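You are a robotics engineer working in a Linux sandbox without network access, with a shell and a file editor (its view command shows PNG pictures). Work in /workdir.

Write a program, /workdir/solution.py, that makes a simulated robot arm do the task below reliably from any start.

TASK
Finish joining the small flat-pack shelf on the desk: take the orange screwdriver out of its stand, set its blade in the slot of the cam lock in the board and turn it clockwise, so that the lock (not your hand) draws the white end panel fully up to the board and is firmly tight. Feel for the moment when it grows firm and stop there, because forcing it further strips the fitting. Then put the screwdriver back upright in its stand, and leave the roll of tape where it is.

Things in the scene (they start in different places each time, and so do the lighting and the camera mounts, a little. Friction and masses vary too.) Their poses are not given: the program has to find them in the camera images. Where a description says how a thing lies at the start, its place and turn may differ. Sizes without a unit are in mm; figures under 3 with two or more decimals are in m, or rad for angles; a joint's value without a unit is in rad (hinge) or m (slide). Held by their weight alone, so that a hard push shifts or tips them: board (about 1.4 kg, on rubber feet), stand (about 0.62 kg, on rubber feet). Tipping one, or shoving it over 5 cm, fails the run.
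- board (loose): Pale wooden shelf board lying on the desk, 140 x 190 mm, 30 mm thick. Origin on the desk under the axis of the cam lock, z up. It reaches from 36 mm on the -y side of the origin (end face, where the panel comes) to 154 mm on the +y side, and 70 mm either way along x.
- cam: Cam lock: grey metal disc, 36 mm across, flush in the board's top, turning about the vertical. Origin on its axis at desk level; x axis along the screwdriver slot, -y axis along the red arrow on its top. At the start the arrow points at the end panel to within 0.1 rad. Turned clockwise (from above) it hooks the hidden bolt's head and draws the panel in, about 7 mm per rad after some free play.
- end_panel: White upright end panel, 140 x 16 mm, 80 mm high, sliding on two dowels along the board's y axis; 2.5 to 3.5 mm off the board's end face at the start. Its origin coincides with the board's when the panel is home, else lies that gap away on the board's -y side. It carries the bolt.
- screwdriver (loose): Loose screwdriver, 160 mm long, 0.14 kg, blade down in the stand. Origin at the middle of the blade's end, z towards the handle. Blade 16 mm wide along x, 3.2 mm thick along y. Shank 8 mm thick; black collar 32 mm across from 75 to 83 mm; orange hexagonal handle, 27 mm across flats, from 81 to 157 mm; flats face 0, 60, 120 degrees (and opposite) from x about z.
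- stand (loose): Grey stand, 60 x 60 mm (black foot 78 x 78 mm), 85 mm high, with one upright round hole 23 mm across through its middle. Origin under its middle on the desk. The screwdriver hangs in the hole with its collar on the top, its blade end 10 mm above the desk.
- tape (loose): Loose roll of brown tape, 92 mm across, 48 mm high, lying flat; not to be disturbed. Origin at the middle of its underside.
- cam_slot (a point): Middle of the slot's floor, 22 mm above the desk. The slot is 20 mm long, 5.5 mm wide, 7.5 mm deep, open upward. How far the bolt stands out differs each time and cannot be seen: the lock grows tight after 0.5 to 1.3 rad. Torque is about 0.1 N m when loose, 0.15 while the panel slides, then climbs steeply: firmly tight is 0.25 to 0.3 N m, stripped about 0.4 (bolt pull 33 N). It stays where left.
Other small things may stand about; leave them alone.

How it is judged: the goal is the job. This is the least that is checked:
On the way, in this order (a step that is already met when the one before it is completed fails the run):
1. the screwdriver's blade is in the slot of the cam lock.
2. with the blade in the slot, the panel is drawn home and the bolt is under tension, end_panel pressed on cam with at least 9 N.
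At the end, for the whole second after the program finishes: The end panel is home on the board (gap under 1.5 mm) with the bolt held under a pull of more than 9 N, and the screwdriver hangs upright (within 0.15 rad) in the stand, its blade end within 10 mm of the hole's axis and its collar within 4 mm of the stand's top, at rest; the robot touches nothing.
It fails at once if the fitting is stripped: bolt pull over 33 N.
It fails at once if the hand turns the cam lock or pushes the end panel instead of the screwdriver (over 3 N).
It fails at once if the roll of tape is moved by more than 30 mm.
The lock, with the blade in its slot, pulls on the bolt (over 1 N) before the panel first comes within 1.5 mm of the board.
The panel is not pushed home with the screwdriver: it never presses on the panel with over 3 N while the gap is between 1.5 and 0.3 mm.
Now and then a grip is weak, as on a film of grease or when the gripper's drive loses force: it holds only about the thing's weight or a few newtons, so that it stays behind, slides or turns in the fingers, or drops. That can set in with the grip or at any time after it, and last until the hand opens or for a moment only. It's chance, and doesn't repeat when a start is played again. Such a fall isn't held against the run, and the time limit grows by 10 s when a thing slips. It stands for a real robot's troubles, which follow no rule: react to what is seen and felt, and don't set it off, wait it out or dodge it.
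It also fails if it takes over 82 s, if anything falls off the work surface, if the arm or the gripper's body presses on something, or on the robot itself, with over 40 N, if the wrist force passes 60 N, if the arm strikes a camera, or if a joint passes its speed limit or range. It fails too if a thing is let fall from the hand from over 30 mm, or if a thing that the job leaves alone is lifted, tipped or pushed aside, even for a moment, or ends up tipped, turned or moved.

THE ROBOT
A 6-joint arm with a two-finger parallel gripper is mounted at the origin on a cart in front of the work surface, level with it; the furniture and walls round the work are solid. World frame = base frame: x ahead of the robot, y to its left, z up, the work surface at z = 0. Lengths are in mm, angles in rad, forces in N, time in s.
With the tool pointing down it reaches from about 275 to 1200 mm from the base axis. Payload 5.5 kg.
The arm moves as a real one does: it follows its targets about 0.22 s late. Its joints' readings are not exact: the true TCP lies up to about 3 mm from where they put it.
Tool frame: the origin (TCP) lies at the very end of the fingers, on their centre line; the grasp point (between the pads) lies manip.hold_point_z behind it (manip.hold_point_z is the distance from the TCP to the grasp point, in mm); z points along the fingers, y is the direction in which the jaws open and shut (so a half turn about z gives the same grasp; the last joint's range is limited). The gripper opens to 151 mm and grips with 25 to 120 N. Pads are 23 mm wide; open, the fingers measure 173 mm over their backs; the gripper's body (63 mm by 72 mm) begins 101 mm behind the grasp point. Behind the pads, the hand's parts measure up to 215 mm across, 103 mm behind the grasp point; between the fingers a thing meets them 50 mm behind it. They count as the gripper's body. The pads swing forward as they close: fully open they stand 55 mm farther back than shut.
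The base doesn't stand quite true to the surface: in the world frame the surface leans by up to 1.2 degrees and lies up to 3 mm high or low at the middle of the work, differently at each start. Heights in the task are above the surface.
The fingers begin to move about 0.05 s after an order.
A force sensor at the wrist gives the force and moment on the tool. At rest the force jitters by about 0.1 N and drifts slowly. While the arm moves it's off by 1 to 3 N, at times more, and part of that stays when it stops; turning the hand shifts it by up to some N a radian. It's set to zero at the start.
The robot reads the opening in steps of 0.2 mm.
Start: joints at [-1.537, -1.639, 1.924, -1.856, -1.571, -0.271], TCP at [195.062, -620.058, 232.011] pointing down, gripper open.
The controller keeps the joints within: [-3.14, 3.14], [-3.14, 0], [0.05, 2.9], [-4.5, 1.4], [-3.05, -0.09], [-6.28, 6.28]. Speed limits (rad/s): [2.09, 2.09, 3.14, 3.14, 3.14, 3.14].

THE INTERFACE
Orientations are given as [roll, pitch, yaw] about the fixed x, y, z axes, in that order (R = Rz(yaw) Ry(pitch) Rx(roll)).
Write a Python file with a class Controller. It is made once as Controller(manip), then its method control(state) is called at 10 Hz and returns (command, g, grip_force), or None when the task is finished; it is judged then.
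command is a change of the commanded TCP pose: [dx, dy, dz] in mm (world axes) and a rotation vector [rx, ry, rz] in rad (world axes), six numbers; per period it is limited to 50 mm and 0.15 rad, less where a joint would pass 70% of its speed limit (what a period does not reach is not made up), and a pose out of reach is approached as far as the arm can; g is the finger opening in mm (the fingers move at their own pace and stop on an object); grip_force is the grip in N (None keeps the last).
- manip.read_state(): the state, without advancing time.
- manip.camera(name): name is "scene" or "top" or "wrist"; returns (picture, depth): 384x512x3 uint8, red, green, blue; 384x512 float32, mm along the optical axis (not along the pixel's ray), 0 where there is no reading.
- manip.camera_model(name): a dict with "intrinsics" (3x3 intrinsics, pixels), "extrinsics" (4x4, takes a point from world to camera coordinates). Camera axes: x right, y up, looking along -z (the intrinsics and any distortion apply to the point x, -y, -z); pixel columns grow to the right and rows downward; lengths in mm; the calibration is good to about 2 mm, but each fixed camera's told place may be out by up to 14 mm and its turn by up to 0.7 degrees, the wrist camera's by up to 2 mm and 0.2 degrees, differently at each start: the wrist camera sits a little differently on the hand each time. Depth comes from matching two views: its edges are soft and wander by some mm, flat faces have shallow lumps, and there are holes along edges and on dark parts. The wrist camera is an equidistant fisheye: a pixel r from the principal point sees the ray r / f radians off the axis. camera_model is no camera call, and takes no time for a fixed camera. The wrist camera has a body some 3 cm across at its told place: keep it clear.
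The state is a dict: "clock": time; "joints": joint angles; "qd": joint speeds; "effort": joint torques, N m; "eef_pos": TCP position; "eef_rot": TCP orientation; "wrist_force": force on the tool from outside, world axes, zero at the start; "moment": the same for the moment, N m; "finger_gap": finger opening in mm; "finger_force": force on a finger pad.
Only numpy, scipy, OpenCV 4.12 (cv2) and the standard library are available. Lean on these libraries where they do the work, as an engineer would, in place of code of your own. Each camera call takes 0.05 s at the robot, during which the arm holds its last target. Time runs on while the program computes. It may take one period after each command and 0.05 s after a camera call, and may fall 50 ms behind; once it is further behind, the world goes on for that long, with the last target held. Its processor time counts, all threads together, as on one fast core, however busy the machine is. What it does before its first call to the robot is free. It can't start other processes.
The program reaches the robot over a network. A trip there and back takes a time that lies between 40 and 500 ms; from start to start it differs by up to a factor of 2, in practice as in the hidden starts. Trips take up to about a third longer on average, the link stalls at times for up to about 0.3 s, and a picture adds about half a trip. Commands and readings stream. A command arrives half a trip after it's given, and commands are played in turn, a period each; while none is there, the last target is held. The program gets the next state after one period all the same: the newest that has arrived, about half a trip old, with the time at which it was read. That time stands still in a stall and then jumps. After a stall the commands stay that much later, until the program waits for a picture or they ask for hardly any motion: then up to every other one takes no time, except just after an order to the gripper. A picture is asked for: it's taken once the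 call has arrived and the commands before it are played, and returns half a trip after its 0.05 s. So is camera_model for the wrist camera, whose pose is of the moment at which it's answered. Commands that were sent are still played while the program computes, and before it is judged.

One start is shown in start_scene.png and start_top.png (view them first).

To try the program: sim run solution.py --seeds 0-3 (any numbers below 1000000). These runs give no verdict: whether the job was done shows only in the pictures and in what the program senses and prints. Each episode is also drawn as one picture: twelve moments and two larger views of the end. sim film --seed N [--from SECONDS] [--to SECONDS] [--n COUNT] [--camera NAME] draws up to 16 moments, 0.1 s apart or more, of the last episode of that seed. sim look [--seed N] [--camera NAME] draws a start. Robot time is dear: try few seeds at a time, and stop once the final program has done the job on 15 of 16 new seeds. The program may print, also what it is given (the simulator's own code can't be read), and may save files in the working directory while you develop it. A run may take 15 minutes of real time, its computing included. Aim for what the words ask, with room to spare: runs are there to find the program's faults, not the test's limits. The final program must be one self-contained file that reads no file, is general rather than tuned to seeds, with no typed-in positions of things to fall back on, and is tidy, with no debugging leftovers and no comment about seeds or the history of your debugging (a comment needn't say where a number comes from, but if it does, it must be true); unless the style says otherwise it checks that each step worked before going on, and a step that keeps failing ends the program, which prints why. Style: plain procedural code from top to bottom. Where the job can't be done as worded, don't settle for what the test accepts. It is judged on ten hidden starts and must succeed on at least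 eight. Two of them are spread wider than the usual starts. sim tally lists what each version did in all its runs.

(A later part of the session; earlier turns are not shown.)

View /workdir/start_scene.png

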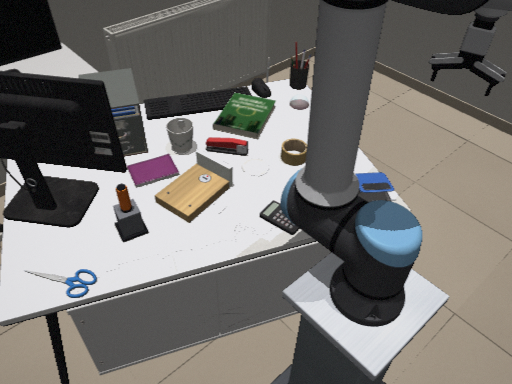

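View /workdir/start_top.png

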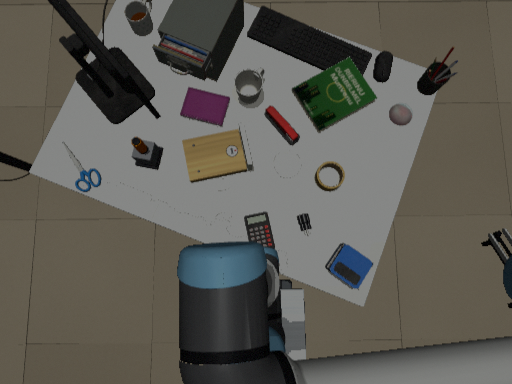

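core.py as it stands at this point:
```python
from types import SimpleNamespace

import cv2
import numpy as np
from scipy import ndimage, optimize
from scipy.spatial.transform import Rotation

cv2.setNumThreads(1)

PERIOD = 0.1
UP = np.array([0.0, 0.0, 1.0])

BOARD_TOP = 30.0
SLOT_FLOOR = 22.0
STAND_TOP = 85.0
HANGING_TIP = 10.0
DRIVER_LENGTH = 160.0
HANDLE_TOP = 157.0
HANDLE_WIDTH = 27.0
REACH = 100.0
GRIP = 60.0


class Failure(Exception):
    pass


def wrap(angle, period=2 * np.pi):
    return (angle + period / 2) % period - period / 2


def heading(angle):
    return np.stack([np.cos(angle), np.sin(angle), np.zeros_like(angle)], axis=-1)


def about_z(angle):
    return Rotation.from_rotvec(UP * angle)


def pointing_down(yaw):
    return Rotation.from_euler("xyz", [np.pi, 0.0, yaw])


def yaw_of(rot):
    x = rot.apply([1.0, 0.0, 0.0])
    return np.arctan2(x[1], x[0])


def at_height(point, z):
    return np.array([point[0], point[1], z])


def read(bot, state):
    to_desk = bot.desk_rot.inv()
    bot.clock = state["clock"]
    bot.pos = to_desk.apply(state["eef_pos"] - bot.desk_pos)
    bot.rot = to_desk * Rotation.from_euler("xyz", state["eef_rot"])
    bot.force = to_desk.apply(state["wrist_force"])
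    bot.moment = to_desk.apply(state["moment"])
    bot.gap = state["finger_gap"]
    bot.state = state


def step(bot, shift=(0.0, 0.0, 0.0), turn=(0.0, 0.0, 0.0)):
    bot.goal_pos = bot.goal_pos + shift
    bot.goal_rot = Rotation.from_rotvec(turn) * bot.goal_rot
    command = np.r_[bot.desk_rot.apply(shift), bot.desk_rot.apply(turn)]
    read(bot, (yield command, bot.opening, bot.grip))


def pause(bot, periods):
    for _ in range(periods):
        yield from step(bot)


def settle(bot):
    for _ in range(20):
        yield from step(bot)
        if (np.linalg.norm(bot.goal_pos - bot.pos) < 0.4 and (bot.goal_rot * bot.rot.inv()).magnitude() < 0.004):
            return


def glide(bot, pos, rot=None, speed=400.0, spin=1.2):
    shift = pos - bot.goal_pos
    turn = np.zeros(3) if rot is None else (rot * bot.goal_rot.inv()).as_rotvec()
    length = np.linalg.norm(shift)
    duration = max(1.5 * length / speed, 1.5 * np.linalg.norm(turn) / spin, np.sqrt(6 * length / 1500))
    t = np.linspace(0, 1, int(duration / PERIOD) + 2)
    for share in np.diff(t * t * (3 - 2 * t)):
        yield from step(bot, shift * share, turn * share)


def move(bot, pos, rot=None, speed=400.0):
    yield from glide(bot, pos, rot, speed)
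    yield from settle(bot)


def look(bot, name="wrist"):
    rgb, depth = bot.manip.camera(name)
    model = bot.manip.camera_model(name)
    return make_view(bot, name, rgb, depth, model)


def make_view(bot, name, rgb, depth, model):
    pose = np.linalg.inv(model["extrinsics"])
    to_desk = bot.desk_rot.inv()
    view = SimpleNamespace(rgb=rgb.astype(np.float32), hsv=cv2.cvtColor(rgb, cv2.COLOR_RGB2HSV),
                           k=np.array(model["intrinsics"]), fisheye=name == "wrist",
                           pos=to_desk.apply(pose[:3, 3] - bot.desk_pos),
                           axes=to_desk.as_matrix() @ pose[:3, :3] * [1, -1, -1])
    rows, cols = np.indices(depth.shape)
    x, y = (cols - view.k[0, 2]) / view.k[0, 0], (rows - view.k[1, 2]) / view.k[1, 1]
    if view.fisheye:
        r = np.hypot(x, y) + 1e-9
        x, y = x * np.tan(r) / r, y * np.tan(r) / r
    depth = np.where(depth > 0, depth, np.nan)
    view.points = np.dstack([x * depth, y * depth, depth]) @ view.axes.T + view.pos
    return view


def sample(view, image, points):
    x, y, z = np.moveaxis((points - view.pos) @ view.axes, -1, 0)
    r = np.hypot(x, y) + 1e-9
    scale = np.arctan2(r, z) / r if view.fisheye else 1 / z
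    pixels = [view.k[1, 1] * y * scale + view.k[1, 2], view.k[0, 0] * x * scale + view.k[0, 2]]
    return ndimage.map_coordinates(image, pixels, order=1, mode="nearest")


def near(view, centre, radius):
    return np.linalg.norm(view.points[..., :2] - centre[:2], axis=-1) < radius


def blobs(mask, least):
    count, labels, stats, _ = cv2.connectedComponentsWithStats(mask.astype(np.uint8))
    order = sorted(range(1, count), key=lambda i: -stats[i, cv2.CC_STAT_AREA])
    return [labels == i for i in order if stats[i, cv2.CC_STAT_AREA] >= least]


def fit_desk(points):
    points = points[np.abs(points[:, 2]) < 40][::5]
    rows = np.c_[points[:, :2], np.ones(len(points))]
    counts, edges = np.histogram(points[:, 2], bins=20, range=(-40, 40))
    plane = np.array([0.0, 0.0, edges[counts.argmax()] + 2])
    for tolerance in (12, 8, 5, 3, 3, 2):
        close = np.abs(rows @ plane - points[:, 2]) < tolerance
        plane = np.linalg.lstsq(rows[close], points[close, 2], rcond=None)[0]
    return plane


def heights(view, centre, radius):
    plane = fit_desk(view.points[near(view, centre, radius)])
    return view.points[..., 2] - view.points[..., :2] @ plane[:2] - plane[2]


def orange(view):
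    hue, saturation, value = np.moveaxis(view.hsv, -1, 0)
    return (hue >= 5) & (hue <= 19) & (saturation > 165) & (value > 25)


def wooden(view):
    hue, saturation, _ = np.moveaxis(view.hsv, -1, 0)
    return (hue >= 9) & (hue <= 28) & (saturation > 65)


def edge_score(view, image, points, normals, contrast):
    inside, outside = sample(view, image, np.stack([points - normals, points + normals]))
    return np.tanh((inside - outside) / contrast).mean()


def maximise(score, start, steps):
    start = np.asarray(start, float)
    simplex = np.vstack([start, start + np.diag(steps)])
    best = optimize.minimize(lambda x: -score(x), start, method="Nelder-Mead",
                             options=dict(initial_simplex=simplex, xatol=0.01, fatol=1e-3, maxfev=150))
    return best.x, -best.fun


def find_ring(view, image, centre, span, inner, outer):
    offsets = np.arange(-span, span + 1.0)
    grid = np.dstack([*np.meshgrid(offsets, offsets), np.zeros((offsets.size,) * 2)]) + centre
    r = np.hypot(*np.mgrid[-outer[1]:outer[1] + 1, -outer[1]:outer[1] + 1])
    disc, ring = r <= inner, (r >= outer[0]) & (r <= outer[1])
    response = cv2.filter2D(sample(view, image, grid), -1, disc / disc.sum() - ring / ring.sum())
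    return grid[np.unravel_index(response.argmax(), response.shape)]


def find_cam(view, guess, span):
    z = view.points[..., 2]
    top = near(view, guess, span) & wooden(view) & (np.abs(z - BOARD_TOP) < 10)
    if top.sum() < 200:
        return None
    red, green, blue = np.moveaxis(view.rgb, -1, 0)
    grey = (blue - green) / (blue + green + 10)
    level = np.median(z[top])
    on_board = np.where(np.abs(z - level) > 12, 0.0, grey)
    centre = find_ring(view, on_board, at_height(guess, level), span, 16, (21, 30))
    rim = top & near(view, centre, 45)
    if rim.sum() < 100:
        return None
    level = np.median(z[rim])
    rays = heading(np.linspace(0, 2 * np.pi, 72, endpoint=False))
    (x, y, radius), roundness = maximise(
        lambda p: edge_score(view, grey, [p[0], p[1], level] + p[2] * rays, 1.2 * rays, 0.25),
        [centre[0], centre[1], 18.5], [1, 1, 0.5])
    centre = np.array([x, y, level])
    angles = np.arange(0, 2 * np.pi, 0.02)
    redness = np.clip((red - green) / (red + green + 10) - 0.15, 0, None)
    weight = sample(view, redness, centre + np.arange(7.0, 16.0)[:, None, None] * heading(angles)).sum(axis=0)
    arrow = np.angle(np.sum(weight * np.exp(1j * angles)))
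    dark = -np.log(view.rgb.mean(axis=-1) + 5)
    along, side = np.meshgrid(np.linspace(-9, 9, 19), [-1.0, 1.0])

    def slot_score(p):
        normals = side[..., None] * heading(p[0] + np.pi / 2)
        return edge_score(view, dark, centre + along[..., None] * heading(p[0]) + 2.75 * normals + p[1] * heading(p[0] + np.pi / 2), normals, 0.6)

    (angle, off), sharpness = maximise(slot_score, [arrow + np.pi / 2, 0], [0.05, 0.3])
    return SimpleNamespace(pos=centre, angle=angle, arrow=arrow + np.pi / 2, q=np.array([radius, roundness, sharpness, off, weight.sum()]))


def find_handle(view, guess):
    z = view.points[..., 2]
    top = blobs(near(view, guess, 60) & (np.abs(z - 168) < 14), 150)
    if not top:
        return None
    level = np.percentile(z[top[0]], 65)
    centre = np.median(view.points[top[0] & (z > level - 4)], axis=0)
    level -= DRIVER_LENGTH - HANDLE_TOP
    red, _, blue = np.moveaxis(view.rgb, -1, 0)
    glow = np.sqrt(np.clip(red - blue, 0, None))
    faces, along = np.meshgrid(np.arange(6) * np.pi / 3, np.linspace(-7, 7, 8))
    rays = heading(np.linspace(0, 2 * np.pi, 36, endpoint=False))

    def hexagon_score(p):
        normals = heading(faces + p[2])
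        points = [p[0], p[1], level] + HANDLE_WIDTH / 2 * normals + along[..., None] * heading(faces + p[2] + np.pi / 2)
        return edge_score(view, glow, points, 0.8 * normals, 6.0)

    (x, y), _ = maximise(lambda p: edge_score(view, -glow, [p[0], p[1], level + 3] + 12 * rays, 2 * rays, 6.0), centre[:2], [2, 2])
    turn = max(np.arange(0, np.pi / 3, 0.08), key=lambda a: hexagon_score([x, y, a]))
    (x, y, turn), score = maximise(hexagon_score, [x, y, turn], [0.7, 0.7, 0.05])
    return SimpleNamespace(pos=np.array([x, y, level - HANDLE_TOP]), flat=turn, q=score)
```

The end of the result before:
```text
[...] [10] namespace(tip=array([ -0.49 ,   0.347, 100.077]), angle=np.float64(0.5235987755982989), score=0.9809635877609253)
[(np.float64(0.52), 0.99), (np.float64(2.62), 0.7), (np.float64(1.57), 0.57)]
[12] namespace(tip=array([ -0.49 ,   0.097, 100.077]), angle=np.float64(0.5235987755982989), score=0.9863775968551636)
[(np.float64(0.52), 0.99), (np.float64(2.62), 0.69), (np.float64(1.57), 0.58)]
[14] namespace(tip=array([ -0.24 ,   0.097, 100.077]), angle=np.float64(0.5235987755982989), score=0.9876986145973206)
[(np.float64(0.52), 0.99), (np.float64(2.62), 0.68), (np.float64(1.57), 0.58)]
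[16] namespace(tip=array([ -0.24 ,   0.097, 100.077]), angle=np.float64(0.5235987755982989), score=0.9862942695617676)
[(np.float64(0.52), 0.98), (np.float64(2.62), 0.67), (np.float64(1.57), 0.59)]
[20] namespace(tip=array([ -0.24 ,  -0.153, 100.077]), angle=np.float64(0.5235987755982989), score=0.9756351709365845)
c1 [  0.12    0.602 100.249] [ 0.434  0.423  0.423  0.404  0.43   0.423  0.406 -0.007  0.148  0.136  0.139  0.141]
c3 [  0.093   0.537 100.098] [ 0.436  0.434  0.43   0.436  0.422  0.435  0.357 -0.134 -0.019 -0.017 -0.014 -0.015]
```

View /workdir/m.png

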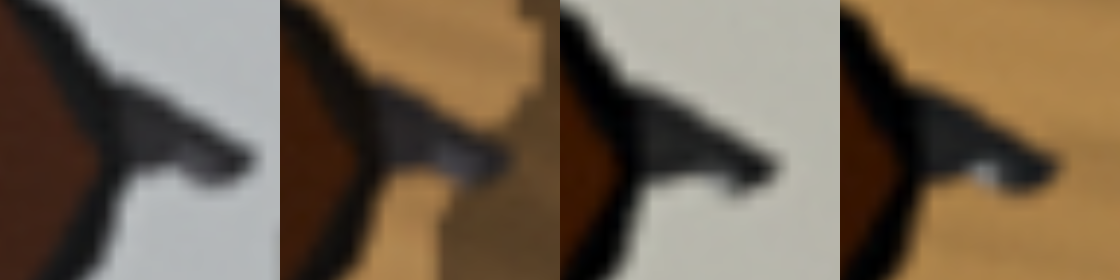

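```bash
cd /workdir; cat > solution.py <<'E'
"""Tighten the shelf's cam lock with the screwdriver and put the screwdriver back.

The job is a generator that yields one command per control period. Lengths are in mm and, unless a
function says otherwise, poses are in the desk frame: the base frame levelled to the desk's surface.
"""
from types import SimpleNamespace

import cv2
import numpy as np
from scipy import ndimage, optimize
from scipy.spatial.transform import Rotation

cv2.setNumThreads(1)

PERIOD = 0.1
UP = np.array([0.0, 0.0, 1.0])

# The things
BOARD_TOP = 30.0
SLOT_DEPTH = 8.0
STAND_TOP = 85.0
DRIVER_LENGTH = 160.0
HANDLE_TOP = 157.0
HANDLE_BOTTOM = 83.0
HANDLE_WIDTH = 27.0
COLLAR_BOTTOM = 75.0
BLADE_HEIGHT = 14.0

# The way they are handled
REACH = 100.0         # from the TCP to the blade's end
OPENING = 56.0
GRIP = 60.0           # N
TIGHT = 0.27          # N m


class Failure(Exception):
    """The job cannot go on."""


class Setback(Exception):
    """A step went wrong; the screwdriver has to be taken afresh."""


# ---------------------------------------------------------------- geometry

def wrap(angle, period=2 * np.pi):
    return (angle + period / 2) % period - period / 2


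def heading(angle):
    return np.stack([np.cos(angle), np.sin(angle), np.zeros_like(angle)], axis=-1)


def circle(count):
    return heading(np.linspace(0, 2 * np.pi, count, endpoint=False))


def pointing_down(yaw):
    return Rotation.from_euler("xyz", [np.pi, 0.0, yaw])


def yaw_of(rot):
    x = rot.apply([1.0, 0.0, 0.0])
    return np.arctan2(x[1], x[0])


def at_height(point, z):
    return np.array([point[0], point[1], z])


def plane_grid(centre, xs, ys):
    x, y = np.meshgrid(xs, ys)
    return np.dstack([x, y, np.zeros_like(x)]) + centre


# ---------------------------------------------------------------- motion

def read(bot, state):
    to_desk = bot.desk_rot.inv()
    bot.clock = state["clock"]
    bot.pos = to_desk.apply(state["eef_pos"] - bot.desk_pos)
    bot.rot = to_desk * Rotation.from_euler("xyz", state["eef_rot"])
    bot.force = to_desk.apply(state["wrist_force"])
    bot.moment = to_desk.apply(state["moment"])
    bot.gap = state["finger_gap"]
    bot.squeeze = state["finger_force"]


def step(bot, shift=(0.0, 0.0, 0.0), turn=(0.0, 0.0, 0.0)):
    """Send one command and take in the next state."""
    bot.goal_pos = bot.goal_pos + shift
    bot.goal_rot = Rotation.from_rotvec(turn) * bot.goal_rot
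    command = np.r_[bot.desk_rot.apply(shift), bot.desk_rot.apply(turn)]
    read(bot, (yield command, bot.opening, GRIP))


def average_load(bot, periods):
    """Hold still and return the mean wrist force and moment."""
    loads = []
    for _ in range(periods):
        yield from step(bot)
        loads.append([bot.force, bot.moment])
    return np.mean(loads, axis=0)


def settle(bot):
    for _ in range(15):
        yield from step(bot)
        if np.linalg.norm(bot.goal_pos - bot.pos) < 0.4 and (bot.goal_rot * bot.rot.inv()).magnitude() < 0.004:
            return


def glide(bot, pos, rot=None, speed=400.0):
    """Send a smooth straight move, without waiting for the arm to catch up."""
    shift = pos - bot.goal_pos
    turn = np.zeros(3) if rot is None else (rot * bot.goal_rot.inv()).as_rotvec()
    length = np.linalg.norm(shift)
    duration = max(1.5 * length / speed, 1.25 * np.linalg.norm(turn), np.sqrt(length / 250))
    t = np.linspace(0, 1, int(duration / PERIOD) + 2)
    for share in np.diff(t * t * (3 - 2 * t)):
        yield from step(bot, shift * share, turn * share)


def move(bot, pos, rot=None, speed=400.0):
    yield from glide(bot, pos, rot, speed)
    yield from settle(bot)


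def lower(bot, z, speed, limit):
    """Go down to the height z. On meeting more than `limit` N, back off to there and return that height."""
    rest = bot.force[2]
    for _ in range(int((bot.goal_pos[2] - z) / (speed * PERIOD)) + 15):
        free = bot.pos[2]
        yield from step(bot, -UP * np.clip(bot.goal_pos[2] - z, 0, speed * PERIOD))
        if bot.force[2] - rest > limit:
            touched = (free + bot.pos[2]) / 2
            yield from step(bot, UP * (free + 0.3 - bot.goal_pos[2]))
            yield from settle(bot)
            return touched
        if bot.pos[2] < z + 0.3:
            break
    return None


def open_hand(bot, opening):
    bot.opening = opening
    for _ in range(15):
        yield from step(bot)
        if bot.gap > opening - 3:
            return


def close_hand(bot):
    bot.opening = 0.0
    firm = 0
    for _ in range(12):
        yield from step(bot)
        firm = firm + 1 if grip_is_firm(bot) else 0
        if firm == 3:
            return True
    return False


def grip_is_firm(bot):
    """Full force on the pads, and the pads on two flats of the handle."""
    return bot.squeeze > 0.7 * GRIP and HANDLE_WIDTH - 4 < bot.gap < HANDLE_WIDTH + 0.5


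# ---------------------------------------------------------------- pictures

def look(bot, name="wrist"):
    """A picture with its camera's pose and a 3D point for every pixel."""
    rgb, depth = bot.manip.camera(name)
    model = bot.manip.camera_model(name)
    pose, k = np.linalg.inv(model["extrinsics"]), np.array(model["intrinsics"])
    rows, cols = np.indices(depth.shape)
    x, y = (cols - k[0, 2]) / k[0, 0], (rows - k[1, 2]) / k[1, 1]
    if name == "wrist":
        r = np.hypot(x, y) + 1e-9
        x, y = x * np.tan(r) / r, y * np.tan(r) / r
    depth = np.where(depth > 0, depth, np.nan)
    red, green, blue = np.moveaxis(rgb.astype(np.float32), -1, 0)
    # The two colour ratios hardly change in shadow: warmth marks orange and red, greyness all but wood.
    view = SimpleNamespace(k=k, fisheye=name == "wrist", pos=np.zeros(3), axes=np.diag([1.0, -1.0, -1.0]),
                           points=np.dstack([x * depth, -y * depth, -depth]),
                           hsv=cv2.cvtColor(rgb, cv2.COLOR_RGB2HSV),
                           warmth=(red - green) / (red + green + 4),
                           greyness=(blue - green) / (blue + green + 10),
                           glow=np.sqrt(np.clip(red - blue, 0, None)),
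                           darkness=-np.log((red + green + blue) / 3 + 5))
    to_camera = Rotation.from_matrix(pose[:3, :3]).inv()
    return in_frame(view, to_camera.apply(bot.desk_pos - pose[:3, 3]), to_camera * bot.desk_rot)


def in_frame(view, pos, rot):
    """The same view with its geometry expressed in the frame (pos, rot)."""
    axes = rot.as_matrix()
    return SimpleNamespace(**{**vars(view), "pos": (view.pos - pos) @ axes, "axes": axes.T @ view.axes,
                              "points": (view.points - pos) @ axes})


def sample(view, image, points):
    """Values of an image at the places where 3D points appear in it."""
    x, y, z = np.moveaxis((points - view.pos) @ view.axes, -1, 0)
    r = np.hypot(x, y) + 1e-9
    scale = np.arctan2(r, z) / r if view.fisheye else 1 / z
    pixels = [view.k[1, 1] * y * scale + view.k[1, 2], view.k[0, 0] * x * scale + view.k[0, 2]]
    return ndimage.map_coordinates(image, pixels, order=1, mode="nearest")


def near(view, centre, radius):
    return np.hypot(view.points[..., 0] - centre[0], view.points[..., 1] - centre[1]) < radius


def blobs(mask, least):
    """Connected regions of at least `least` pixels, largest first."""
    count, labels, stats, _ = cv2.connectedComponentsWithStats(mask.astype(np.uint8))
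    areas = stats[:, cv2.CC_STAT_AREA]
    return [labels == i for i in sorted(range(1, count), key=lambda i: -areas[i]) if areas[i] >= least]


def orange(view):
    hue, saturation, value = np.moveaxis(view.hsv, -1, 0)
    return (hue >= 4) & (hue <= 17) & (saturation > 120) & (value > 25) & (view.warmth > 0.22)


def wooden(view):
    hue, saturation, _ = np.moveaxis(view.hsv, -1, 0)
    return (hue >= 9) & (hue <= 28) & (saturation > 65)


def edge_score(view, image, points, normals, contrast):
    """How evenly the image falls across an outline; saturates, so that no strong stray edge dominates."""
    inside, outside = sample(view, image, np.stack([points - normals, points + normals]))
    return np.tanh((inside - outside) / contrast).mean()


def maximise(score, start, steps):
    start = np.asarray(start, float)
    options = dict(initial_simplex=np.vstack([start, start + np.diag(steps)]), xatol=0.01, fatol=1e-3, maxfev=150)
    best = optimize.minimize(lambda x: -score(x), start, method="Nelder-Mead", options=options)
    return best.x, -best.fun


def fit_circle(view, image, start, radius, width, contrast):
    """Centre of a disc, high in the image, in the horizontal plane through `start`; and its score."""
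    rays = circle(60)
    xy, score = maximise(lambda p: edge_score(view, image, at_height(p, start[2]) + radius * rays,
                                              width * rays, contrast), start[:2], [1.5, 1.5])
    return at_height(xy, start[2]), score


def find_spot(view, image, centre, span, inner, ring):
    """Where, within `span` of `centre` on its plane, a disc stands out most from the ring round it."""
    offsets = np.arange(-span - ring[1], span + ring[1] + 1.0)
    grid = plane_grid(centre, offsets, offsets)
    r = np.hypot(*np.mgrid[-ring[1]:ring[1] + 1, -ring[1]:ring[1] + 1])
    disc, band = r <= inner, (r >= ring[0]) & (r <= ring[1])
    kernel = (disc / disc.sum() - band / band.sum()).astype(np.float32)
    response = cv2.matchTemplate(sample(view, image, grid).astype(np.float32), kernel, cv2.TM_CCORR)
    _, score, _, (col, row) = cv2.minMaxLoc(response)
    return grid[row + ring[1], col + ring[1]], score


# ---------------------------------------------------------------- finding the things

def fit_desk(points):
    """The desk's plane z = a x + b y + c among points, as (a, b, c)."""
    points = points[np.abs(points[:, 2]) < 40][::5]
    if len(points) < 100:
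        raise Failure("the desk is not in view")
    rows = np.c_[points[:, :2], np.ones(len(points))]
    counts, edges = np.histogram(points[:, 2], bins=20, range=(-40, 40))
    plane = UP * (edges[counts.argmax()] + 2)
    for tolerance in (12, 8, 5, 3, 3, 2):
        close = np.abs(rows @ plane - points[:, 2]) < tolerance
        plane = np.linalg.lstsq(rows[close], points[close, 2], rcond=None)[0]
    return plane


def overview(bot, name):
    """A fixed camera's view, with every point's height taken from the desk as that camera sees it."""
    view = look(bot, name)
    in_reach = near(view, np.zeros(2), 1000) & ~near(view, np.zeros(2), 300)
    plane = fit_desk(view.points[in_reach])
    view.points[..., 2] -= view.points[..., :2] @ plane[:2] + plane[2]
    view.points[~in_reach] = np.nan
    return view


def find_cam(view, guess, span):
    """Centre of the lock's top and the direction of its slot, or None."""
    z = view.points[..., 2]
    top = near(view, guess, span + 30) & wooden(view) & (np.abs(z - BOARD_TOP) < 10)
    if top.sum() < 200:
        return None
    level = np.median(z[top])
    on_board = np.where(np.abs(z - level) > 12, 0.0, view.greyness)
    centre, _ = find_spot(view, on_board, at_height(guess, level), span, 16, (21, 30))
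    rim = top & near(view, centre, 45)
    if rim.sum() < 100:
        return None
    centre, roundness = fit_circle(view, view.greyness, at_height(centre, np.median(z[rim])), 18.8, 1.2, 0.25)

    angles = np.arange(0, 2 * np.pi, 0.02)
    spokes = centre + np.arange(7.0, 16.0)[:, None, None] * heading(angles)
    red = np.clip(sample(view, view.warmth, spokes) - 0.15, 0, None).sum(axis=0)
    by_arrow = np.angle(np.sum(red * np.exp(1j * angles))) + np.pi / 2
    along, side = (a[..., None] for a in np.meshgrid(np.linspace(-9, 9, 19), [-1.0, 1.0]))

    def slot_score(p):
        across = heading(p[0] + np.pi / 2)
        walls = centre + along * heading(p[0]) + (2.75 * side + p[1]) * across
        return edge_score(view, view.darkness, walls, side * across, 0.6)

    (by_walls, _), sharpness = maximise(slot_score, [by_arrow, 0], [0.05, 0.3])
    if roundness < 0.35 or sharpness < 0.35:
        return None
    return SimpleNamespace(pos=centre, angle=(2 * by_walls + by_arrow) / 3, q=(roundness, sharpness))


def find_handle(view, guess):
    """Blade end of the upright screwdriver and the direction one of its flats faces, or None."""
    z = view.points[..., 2]
    tops = blobs(near(view, guess, 60) & (np.abs(z - 168) < 14), 150)
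    if not tops:
        return None
    level = np.percentile(z[tops[0]], 65)
    start = at_height(np.median(view.points[tops[0] & (z > level - 4)], axis=0), level)
    cap, _ = fit_circle(view, -view.glow, start, 12.0, 2.0, 6.0)
    level -= DRIVER_LENGTH - HANDLE_TOP
    faces, along = np.meshgrid(np.arange(6) * np.pi / 3, np.linspace(-7, 7, 8))

    def hexagon_score(p):
        normals = heading(faces + p[2])
        flats = HANDLE_WIDTH / 2 * normals + along[..., None] * heading(faces + p[2] + np.pi / 2)
        return edge_score(view, view.glow, at_height(p, level) + flats, 0.8 * normals, 6.0)

    flat = max(np.arange(0, np.pi / 3, 0.08), key=lambda a: hexagon_score([cap[0], cap[1], a]))
    fit, score = maximise(hexagon_score, [cap[0], cap[1], flat], [0.7, 0.7, 0.05])
    if score < 0.2:
        return None
    return SimpleNamespace(pos=at_height(fit, level - HANDLE_TOP), flat=fit[2], score=score)


def find_hole(view, guess):
    """Middle of the empty stand's hole, at its top, or None."""
    z = view.points[..., 2]
    top = near(view, guess, 70) & (np.abs(z - STAND_TOP) < 8)
    if top.sum() < 300:
        return None
    level = np.median(z[top])
    sunken = np.where(np.isnan(z), 0.5, np.abs(z - level) > 5)
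    rough, contrast = find_spot(view, sunken, at_height(guess, level), 40, 8, (15, 28))
    centre, score = fit_circle(view, view.darkness, rough, 11.5, 1.2, 0.3)
    print('hole', rough, centre, guess, contrast, score) #D
    if contrast < 0.3:
        return None
    return centre if score > 0.4 and np.linalg.norm(centre - rough) < 4 else rough


def find_held(view):
    """Axis and blade end of a screwdriver held along the fingers, or None; all in the tool frame."""
    x, y, z = np.moveaxis(view.points, -1, 0)
    warmth = cv2.GaussianBlur(view.warmth, (0, 0), 0.7)
    between = (np.abs(y) < 11) & (np.abs(x) < 35) & (z > -85) & (z < 20)
    handle = between & (warmth > 0.2)
    if handle.sum() < 60:
        return None
    dark_top = between & (warmth < 0.15) & (z < np.percentile(z[handle], 5) + 6)
    caps = blobs(cv2.morphologyEx(dark_top.astype(np.uint8), cv2.MORPH_CLOSE, np.ones((5, 5))), 100)
    if not caps:
        return None
    cap, _ = fit_circle(view, -warmth, np.median(view.points[caps[0] & dark_top], axis=0), 12.5, 1.5, 0.4)
    # The lean shows in where the handle's near edge meets the collar.
    length = DRIVER_LENGTH - HANDLE_BOTTOM
    xs = np.arange(-10.0, 50.0, 0.2)
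    line = sample(view, warmth, plane_grid(cap + length * UP, xs, [0.0]))[0]
    on_handle = line > 0.6 * np.median(warmth[handle])
    ends = np.flatnonzero(on_handle[:-1] & ~on_handle[1:])
    if not ends.size:
        return None
    lean = (xs[ends[0]] - HANDLE_WIDTH / np.sqrt(3)) / length
    axis = np.array([lean, 0, 1]) / np.hypot(lean, 1)
    return SimpleNamespace(axis=axis, tip=cap + DRIVER_LENGTH * axis)


def find_blade(view, held):
    """The blade's exact end and direction, from its outline against wood, or None; all in the tool frame."""
    pitch, half, slack = 0.25, 13, np.array([20, 10])
    xs = np.arange(-half, half, pitch)
    seen = sample(view, view.greyness, plane_grid(held.tip, *(np.arange(-half - s, half + s, pitch)
                                                              for s in slack * pitch)))

    def outline(section, low, high):
        rays = np.vstack([held.tip + section - h * held.axis for h in (low, high)]) - view.pos
        flat = view.pos + rays * ((held.tip[2] - view.pos[2]) / rays[:, 2:]) - held.tip
        hull = cv2.convexHull(np.round((flat[:, :2] + half) / pitch * 16).astype(np.int32))
        return cv2.fillConvexPoly(np.zeros((xs.size, xs.size), np.float32), hull, 1.0, shift=4)

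    shank = outline(4 * circle(20), BLADE_HEIGHT, COLLAR_BOTTOM)
    visible = ((outline(16.3 * circle(40), COLLAR_BOTTOM, HANDLE_BOTTOM) == 0) & (xs > -7)).astype(np.float32)
    fits = []
    for angle in np.pi / 2 + np.array([-1, 0, 1]) * np.pi / 3:  # the pads lie on one of three pairs of flats
        corners = np.array([a * heading(angle) + b * heading(angle + np.pi / 2) for a in (-8, 8) for b in (-1.6, 1.6)])
        template = cv2.GaussianBlur(np.maximum(outline(corners, 0, BLADE_HEIGHT), shank), (0, 0), 0.6 / pitch)
        match = cv2.matchTemplate(seen, template, cv2.TM_CCOEFF_NORMED, mask=visible)
        _, score, _, place = cv2.minMaxLoc(np.nan_to_num(match, posinf=0))
        fits.append(SimpleNamespace(tip=held.tip + at_height((place - slack) * pitch, 0), angle=angle, score=score))
    best, second, _ = sorted(fits, key=lambda fit: -fit.score)
    print('blade', held.tip, best.tip, round(best.angle, 2), np.array([f.score for f in fits])) #D
    return best if best.score > max(0.75, second.score + 0.04) else None


# ---------------------------------------------------------------- the steps of the job

def survey(bot):
    """Rough places of the screwdriver and the board, and the tall things to keep the hand away from."""
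    drivers, boards, tall = [], [], []
    for name in ("top", "scene"):
        view = overview(bot, name)
        z = view.points[..., 2]
        drivers += [view.points[blob] for blob in blobs(orange(view) & (z > 85) & (z < 175), 12)[:1]]
        boards += [view.points[blob] for blob in blobs(wooden(view) & (np.abs(z - BOARD_TOP) < 12), 600)[:1]]
        tall.append(view.points[z > 195][::3, :2])
    if not drivers or not boards:
        raise Failure("the screwdriver or the board is not in view")
    bot.tall = np.vstack(tall)
    return np.median(drivers[0], axis=0), np.median(boards[0], axis=0)


def roomy_yaw(bot, yaws, place):
    """Of the yaws that leave room for the hand and its camera with the TCP at place(yaw), the nearest."""
    def cost(yaw):
        parts = place(yaw) + np.array([100 * heading(yaw), 60 * heading(yaw + np.pi / 2),
                                       60 * heading(yaw - np.pi / 2)])
        room = np.linalg.norm(bot.tall[:, None] - parts[:, :2], axis=-1).min(initial=70)
        return abs(wrap(yaw - yaw_of(bot.goal_rot))) - room / 5
    return min(yaws, key=cost)


def camera_over(bot, point, z):
    """Bring the wrist camera straight above a point, with the TCP at the height z."""
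    def place(yaw):
        return at_height(point, z) - pointing_down(yaw).apply(at_height(bot.camera_offset, 0))
    yaw = roomy_yaw(bot, yaw_of(bot.goal_rot) + np.arange(12) * np.pi / 6, place)
    yield from move(bot, place(yaw), pointing_down(yaw))


def locate_lock(bot, board):
    """Level the working frame to the desk and find the lock."""
    yield from camera_over(bot, board, 215.0)
    view = look(bot)
    a, b, c = fit_desk(view.points[near(view, board, 280)])
    bot.desk_pos, bot.desk_rot = UP * c, Rotation.align_vectors([[-a, -b, 1.0]], [UP])[0]
    bot.goal_pos = bot.desk_rot.inv().apply(bot.goal_pos - bot.desk_pos)
    bot.goal_rot = bot.desk_rot.inv() * bot.goal_rot
    cam = find_cam(in_frame(view, bot.desk_pos, bot.desk_rot), board, 100)
    for _ in range(2):
        if cam is None:
            yield from move(bot, bot.goal_pos - 30 * UP, pointing_down(yaw_of(bot.goal_rot) + 0.5))
            cam = find_cam(look(bot), board, 100)
    if cam is None:
        raise Failure("the cam lock is not to be seen on the board")
    print('cam', cam) #D
    return cam


def locate_handle(bot, guess):
    """The upright screwdriver near a place, seen from straight above; None if there is none."""
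    handle = None
    for _ in range(3):
        yield from camera_over(bot, guess, 205.0)
        view = look(bot)
        handle = find_handle(view, guess)
        print('handle', handle, view.pos) #D
        if handle is None or handle.score > 0.6:
            break
        guess = handle.pos
    return handle


def check_grip(bot):
    """A wrist picture and the screwdriver's pose in the hand."""
    view = look(bot)
    local = in_frame(view, bot.pos, bot.rot)
    held = find_held(local) if bot.gap > 15 else None
    if held is None:
        raise Setback("the screwdriver is no longer in the hand")
    return view, local, held


def check_good_grip(bot):
    """As check_grip, but the grip must also be good to work with."""
    view, local, held = check_grip(bot)
    if not grip_is_firm(bot) or abs(held.tip[2] - REACH) > 12 or abs(held.axis[0]) > 0.07:
        raise Setback("the screwdriver has slipped in the hand")
    return view, local, held


def take_screwdriver(bot, handle):
    """Grip two flats of the handle and lift the screwdriver clear of the stand."""
    yaw = roomy_yaw(bot, handle.flat + np.pi / 2 + np.arange(6) * np.pi / 3, lambda _: handle.pos)
    yield from glide(bot, handle.pos + UP * (DRIVER_LENGTH + 25), pointing_down(yaw))
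    yield from move(bot, handle.pos + UP * REACH, speed=150.0)
    for _ in range(3):
        if (yield from close_hand(bot)):
            break
        yield from open_hand(bot, OPENING)
    else:
        raise Setback("no firm grip on the handle")
    yield from move(bot, bot.goal_pos + UP * (COLLAR_BOTTOM + 25), speed=200.0)
    return check_good_grip(bot)[2]


def hover(bot, cam, held, yaw, height):
    """Hold the blade over the wood just behind the lock; return the view and the blade seen from there."""
    rot = pointing_down(yaw)
    yield from move(bot, cam.pos + UP * height - 38 * heading(yaw) - rot.apply(held.tip), rot)
    view, local, held = check_good_grip(bot)
    return view, held, find_blade(local, held)


def seat_blade(bot, cam, held):
    """Set the blade on the slot's floor; return the lock as last seen and the blade's end in the tool frame."""
    yaw = cam.angle - np.pi / 2
    yield from glide(bot, at_height(cam.pos - 38 * heading(yaw), bot.goal_pos[2]), pointing_down(yaw))
    _, held, blade = yield from hover(bot, cam, held, yaw, 55.0)
    for aside in (0.0, 0.0, 1.2, -1.2):
        if blade is None:
            raise Setback("the blade's direction cannot be made out")
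        angle = blade.angle
        yaw = yaw + wrap(cam.angle + angle - yaw, np.pi)
        view, held, blade = yield from hover(bot, cam, held, yaw, 10.0)
        cam = find_cam(view, cam.pos, 15) or cam
        print('cam', cam) #D
        if blade is None or blade.angle != angle:
            continue
        rot = pointing_down(cam.angle + angle + np.round((yaw - cam.angle - angle) / np.pi) * np.pi)
        entry = cam.pos + aside * heading(cam.angle + np.pi / 2) - rot.apply(blade.tip)
        yield from move(bot, entry + 2.5 * UP, rot)
        bot.rest = yield from average_load(bot, 4)
        touched = yield from lower(bot, entry[2] - SLOT_DEPTH - 3, 4.0, 2.5)
        print('touched', bot.clock, touched and touched - entry[2]) #D
        if touched is None:
            raise Setback("the blade finds no floor in the slot")
        if entry[2] - touched > SLOT_DEPTH - 3:
            return cam, blade.tip
        yield from glide(bot, bot.goal_pos + 10 * UP)
    raise Setback("the blade does not go into the slot")


def tighten(bot, tip):
    """Turn clockwise about the blade until the lock is firm."""
    start = yaw_of(bot.goal_rot)
    torques = []
    for _ in range(170):
        force, moment = bot.force - bot.rest[0], bot.moment - bot.rest[1]
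        lever = bot.rot.apply(tip)
        torques.append(moment[2] - np.cross(lever, force)[2] / 1000)
        if np.mean(torques[-2:]) > 0.25:
            break
        turn = -0.01 * UP
        yield from step(bot, np.cross(lever, turn) + 0.005 * at_height(force, 0), turn)
    yield from average_load(bot, 10)
    print('turned', wrap(start - yaw_of(bot.goal_rot)))
    yield from move(bot, bot.goal_pos, pointing_down(yaw_of(bot.goal_rot) + 0.12))


def withdraw(bot):
    yield from move(bot, bot.goal_pos + 14 * UP, speed=40.0)
    return check_grip(bot)[2]


def put_back(bot, stand, held):
    """Hang the screwdriver in the stand and let go."""
    yaw = roomy_yaw(bot, yaw_of(bot.goal_rot) + np.arange(12) * np.pi / 6, lambda _: stand)
    rot = pointing_down(yaw)
    above = at_height(stand, STAND_TOP + 55) - 18 * heading(yaw) - rot.apply(held.tip)
    yield from glide(bot, at_height(bot.goal_pos, above[2] - 20))
    for _ in range(3):
        yield from move(bot, above, rot)
        view, _, held = check_grip(bot)
        hole = find_hole(view, stand)
        if hole is None:
            continue
        entry = hole - rot.apply(held.tip)
        yield from move(bot, entry + 4 * UP)
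        if (yield from lower(bot, entry[2] - 4, 10.0, 3.0)) is not None:
            continue
        yield from move(bot, entry - (COLLAR_BOTTOM - 4) * UP, speed=120.0)
        t = yield from lower(bot, entry[2] - COLLAR_BOTTOM - 2, 6.0, 2.0)
        print('collar', t and t - entry[2]) #D
        yield from open_hand(bot, OPENING)
        yield from glide(bot, at_height(bot.goal_pos, 205.0))
        return hole
    raise Failure("the screwdriver does not go back into the stand")


def job(bot):
    bot.camera_offset = bot.rot.inv().apply(np.linalg.inv(bot.manip.camera_model("wrist")["extrinsics"])[:3, 3] - bot.pos)
    stand, board = survey(bot)
    cam = yield from locate_lock(bot, board)
    handle = yield from locate_handle(bot, stand)
    held = yield from take_screwdriver(bot, handle)
    cam, tip = yield from seat_blade(bot, cam, held)
    yield from tighten(bot, tip)
    held = yield from withdraw(bot)
    hole = yield from put_back(bot, handle.pos, held)
    handle = yield from locate_handle(bot, hole)


class Controller:
    def __init__(self, manip):
        self.bot = SimpleNamespace(manip=manip, desk_pos=np.zeros(3), desk_rot=Rotation.identity(), opening=OPENING)
        self.job = None

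    def control(self, state):
        try:
            if self.job is not None:
                return self.job.send(state)
            read(self.bot, state)
            self.bot.goal_pos, self.bot.goal_rot = self.bot.pos, self.bot.rot
            self.job = job(self.bot)
            return next(self.job)
        except StopIteration:
            return None
        except (Failure, Setback) as reason:
            print(f"Stopped: {reason}.")
            return None
E
cat > tail.py <<'E'

import pickle as _pk, sys as _sys, traceback as _tb
np.set_printoptions(precision=2,suppress=True,linewidth=170)
class _M:
    def __init__(s,m,c): s.m=m;s.c=c;s.pics=[];s.hold_point_z=m.hold_point_z
    def camera(s,n):
        a=s.m.camera(n);b=s.c.bot;s.pics.append(dict(name=n,rgb=a[0],depth=a[1],pos=b.pos,rot=b.rot,dp=b.desk_pos,dr=b.desk_rot,t=b.clock,who=s.c.who()));return a
    def camera_model(s,n):
        a=s.m.camera_model(n)
        if s.pics and 'M' not in s.pics[-1]: s.pics[-1]['M']=a
        return a
    def read_state(s): return s.m.read_state()
_C=Controller
class Controller(_C):
    def __init__(s,m):
        s.M=_M(m,s);super().__init__(s.M);s.log=[];s.tag=None;s.weak=False
    def who(s):
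        g=s.job;n=[]
        while g is not None: n.append(g.__name__);g=g.gi_yieldfrom
        return '/'.join(n[1:])
    def control(s,st):
        try: r=super().control(st)
        except Exception: print(_tb.format_exc());r=None
        b=s.bot
        if s.tag is None: s.tag=f"{abs(s.M.pics[0]['M']['extrinsics'][1,3])*100:.0f}";print('TAG',s.tag)
        w=b.opening==0 and b.squeeze<.7*GRIP and 'close_hand' not in s.who()
        if w!=s.weak: print('WEAK' if w else 'firm/open',round(b.clock,1),round(b.squeeze,1),round(b.gap,1),s.who());s.weak=w
        s.log.append(dict(t=b.clock,who=s.who(),pos=b.pos,yaw=yaw_of(b.rot),gp=b.goal_pos,gyaw=yaw_of(b.goal_rot),F=b.force,M=b.moment,gap=b.gap,sq=b.squeeze,q=st['joints']))
        if r is None or len(s.log)%50==0: _pk.dump(s.log,open(f'd/log_{s.tag}.pkl','wb'))
        if r is None: _pk.dump(s.M.pics,open(f'd/pics_{s.tag}.pkl','wb'))
        return r
E
cat > go.sh <<'E'
cat solution.py tail.py $2 > dev.py; sim run dev.py --seeds $1
E
cat > lg.py <<'E'
import pickle,sys,numpy as np
np.set_printoptions(precision=2,suppress=True,linewidth=170,floatmode='fixed',sign=' ')
L=pickle.load(open(f'd/log_{sys.argv[1]}.pkl','rb'));a,b=map(float,sys.argv[2:4]);k=int(sys.argv[4]) if len(sys.argv)>4 else 1
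for l in [l for l in L if a<=l['t']<=b][::k]: print(f"{l['t']:.2f} {l['who'][:22]:22} {l['pos']} gz{l['gp'][2]:.2f} yaw{l['yaw']:.3f} g{l['gyaw']:.3f} F{l['F']} Mz{l['M'][2]:.3f} {l['gap']:.1f} {l['sq']:.0f}")
E
sh go.sh 2,4 || sh go.sh 4-5
```

```text
seed 2: ran (45.07 s, 0.4 s of it while the program computed)
  peaks (forces smoothed over 0.04 s; joint_speed as a share of its limit): {'wrist_N': 18.8, 'joint_speed': 0.52}
  printed:
    TAG 45667
    cam namespace(pos=array([516.55,  46.38,  30.7 ]), angle=np.float64(-0.30057169320129945), q=(np.float64(0.7301909327507019), np.float64(0.8405397534370422)))
    handle namespace(pos=array([535.65, 323.25,  10.93]), flat=np.float64(0.9460759560487584), score=np.float64(0.8412961959838867)) [541.22 312.35 427.83]
    blade [ -4.64   0.42 100.3 ] [ -4.89   0.42 100.3 ] 2.62 [0.63 0.51 0.97]
    blade [ -4.64   0.6  100.15] [ -5.14   0.35 100.15] 2.62 [0.62 0.53 0.98]
    cam namespace(pos=array([518.04,  44.55,  31.26]), angle=np.float64(-0.3019624360522007), q=(np.float64(0.7777537107467651), np.float64(0.9625988006591797)))
    touched 20.8583 -6.485480035778096
    turned 0.9700000000000006
    hole [537.65 320.25  84.84] [536.24 324.19  84.84] [535.65 323.25  10.93] 0.9342390298843384 0.992884635925293
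    collar -73.3286323993127
    handle namespace(pos=array([535.42, 319.31,  10.85]), flat=np.float64(0.41223526274404587), score=np.float64(0.9012761116027832)) [537.68 320.2  427.82]
seed 4: ran (48.07 s, 0.47 s of it while the program computed)
  peaks (forces smoothed over 0.04 s; joint_speed as a share of its limit): {'wrist_N': 21.93, 'joint_speed': 0.45}
  printed:
    TAG 46434
    cam namespace(pos=array([593.8 ,  24.04,  30.65]), angle=np.float64(-0.3511179850978812), q=(np.float64(0.7268866300582886), np.float64(0.8879136443138123)))
    handle namespace(pos=array([558.67, 271.88,   9.79]), flat=np.float64(0.03204747760323717), score=np.float64(0.9137009978294373)) [543.17 261.6  427.83]
    blade [ -2.81   0.27 100.29] [ -1.81  -0.48 100.29] 2.62 [0.61 0.45 0.97]
    blade [ -2.53   0.39 100.09] [ -1.78  -0.36 100.09] 2.62 [0.61 0.54 0.99]
    cam namespace(pos=array([595.32,  22.69,  30.93]), angle=np.float64(-0.34866381996135276), q=(np.float64(0.6946108341217041), np.float64(0.8929940462112427)))
    touched 20.7667 -7.142484100211419
    turned 1.1699999999999982
    hole [561.67 269.88  84.6 ] [559.64 272.02  84.6 ] [558.67 271.88   9.79] 0.8403172492980957 0.7446165680885315
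    collar -74.26019904310411
    handle namespace(pos=array([556.35, 271.04,   9.91]), flat=np.float64(0.16507130196244776), score=np.float64(0.9342198371887207)) [559.61 271.97 427.82]
seed 2 drawn, picture: /workdir/pics/film_9_2.png
seed 4 drawn, picture: /workdir/pics/film_9_4.png
2 run
```

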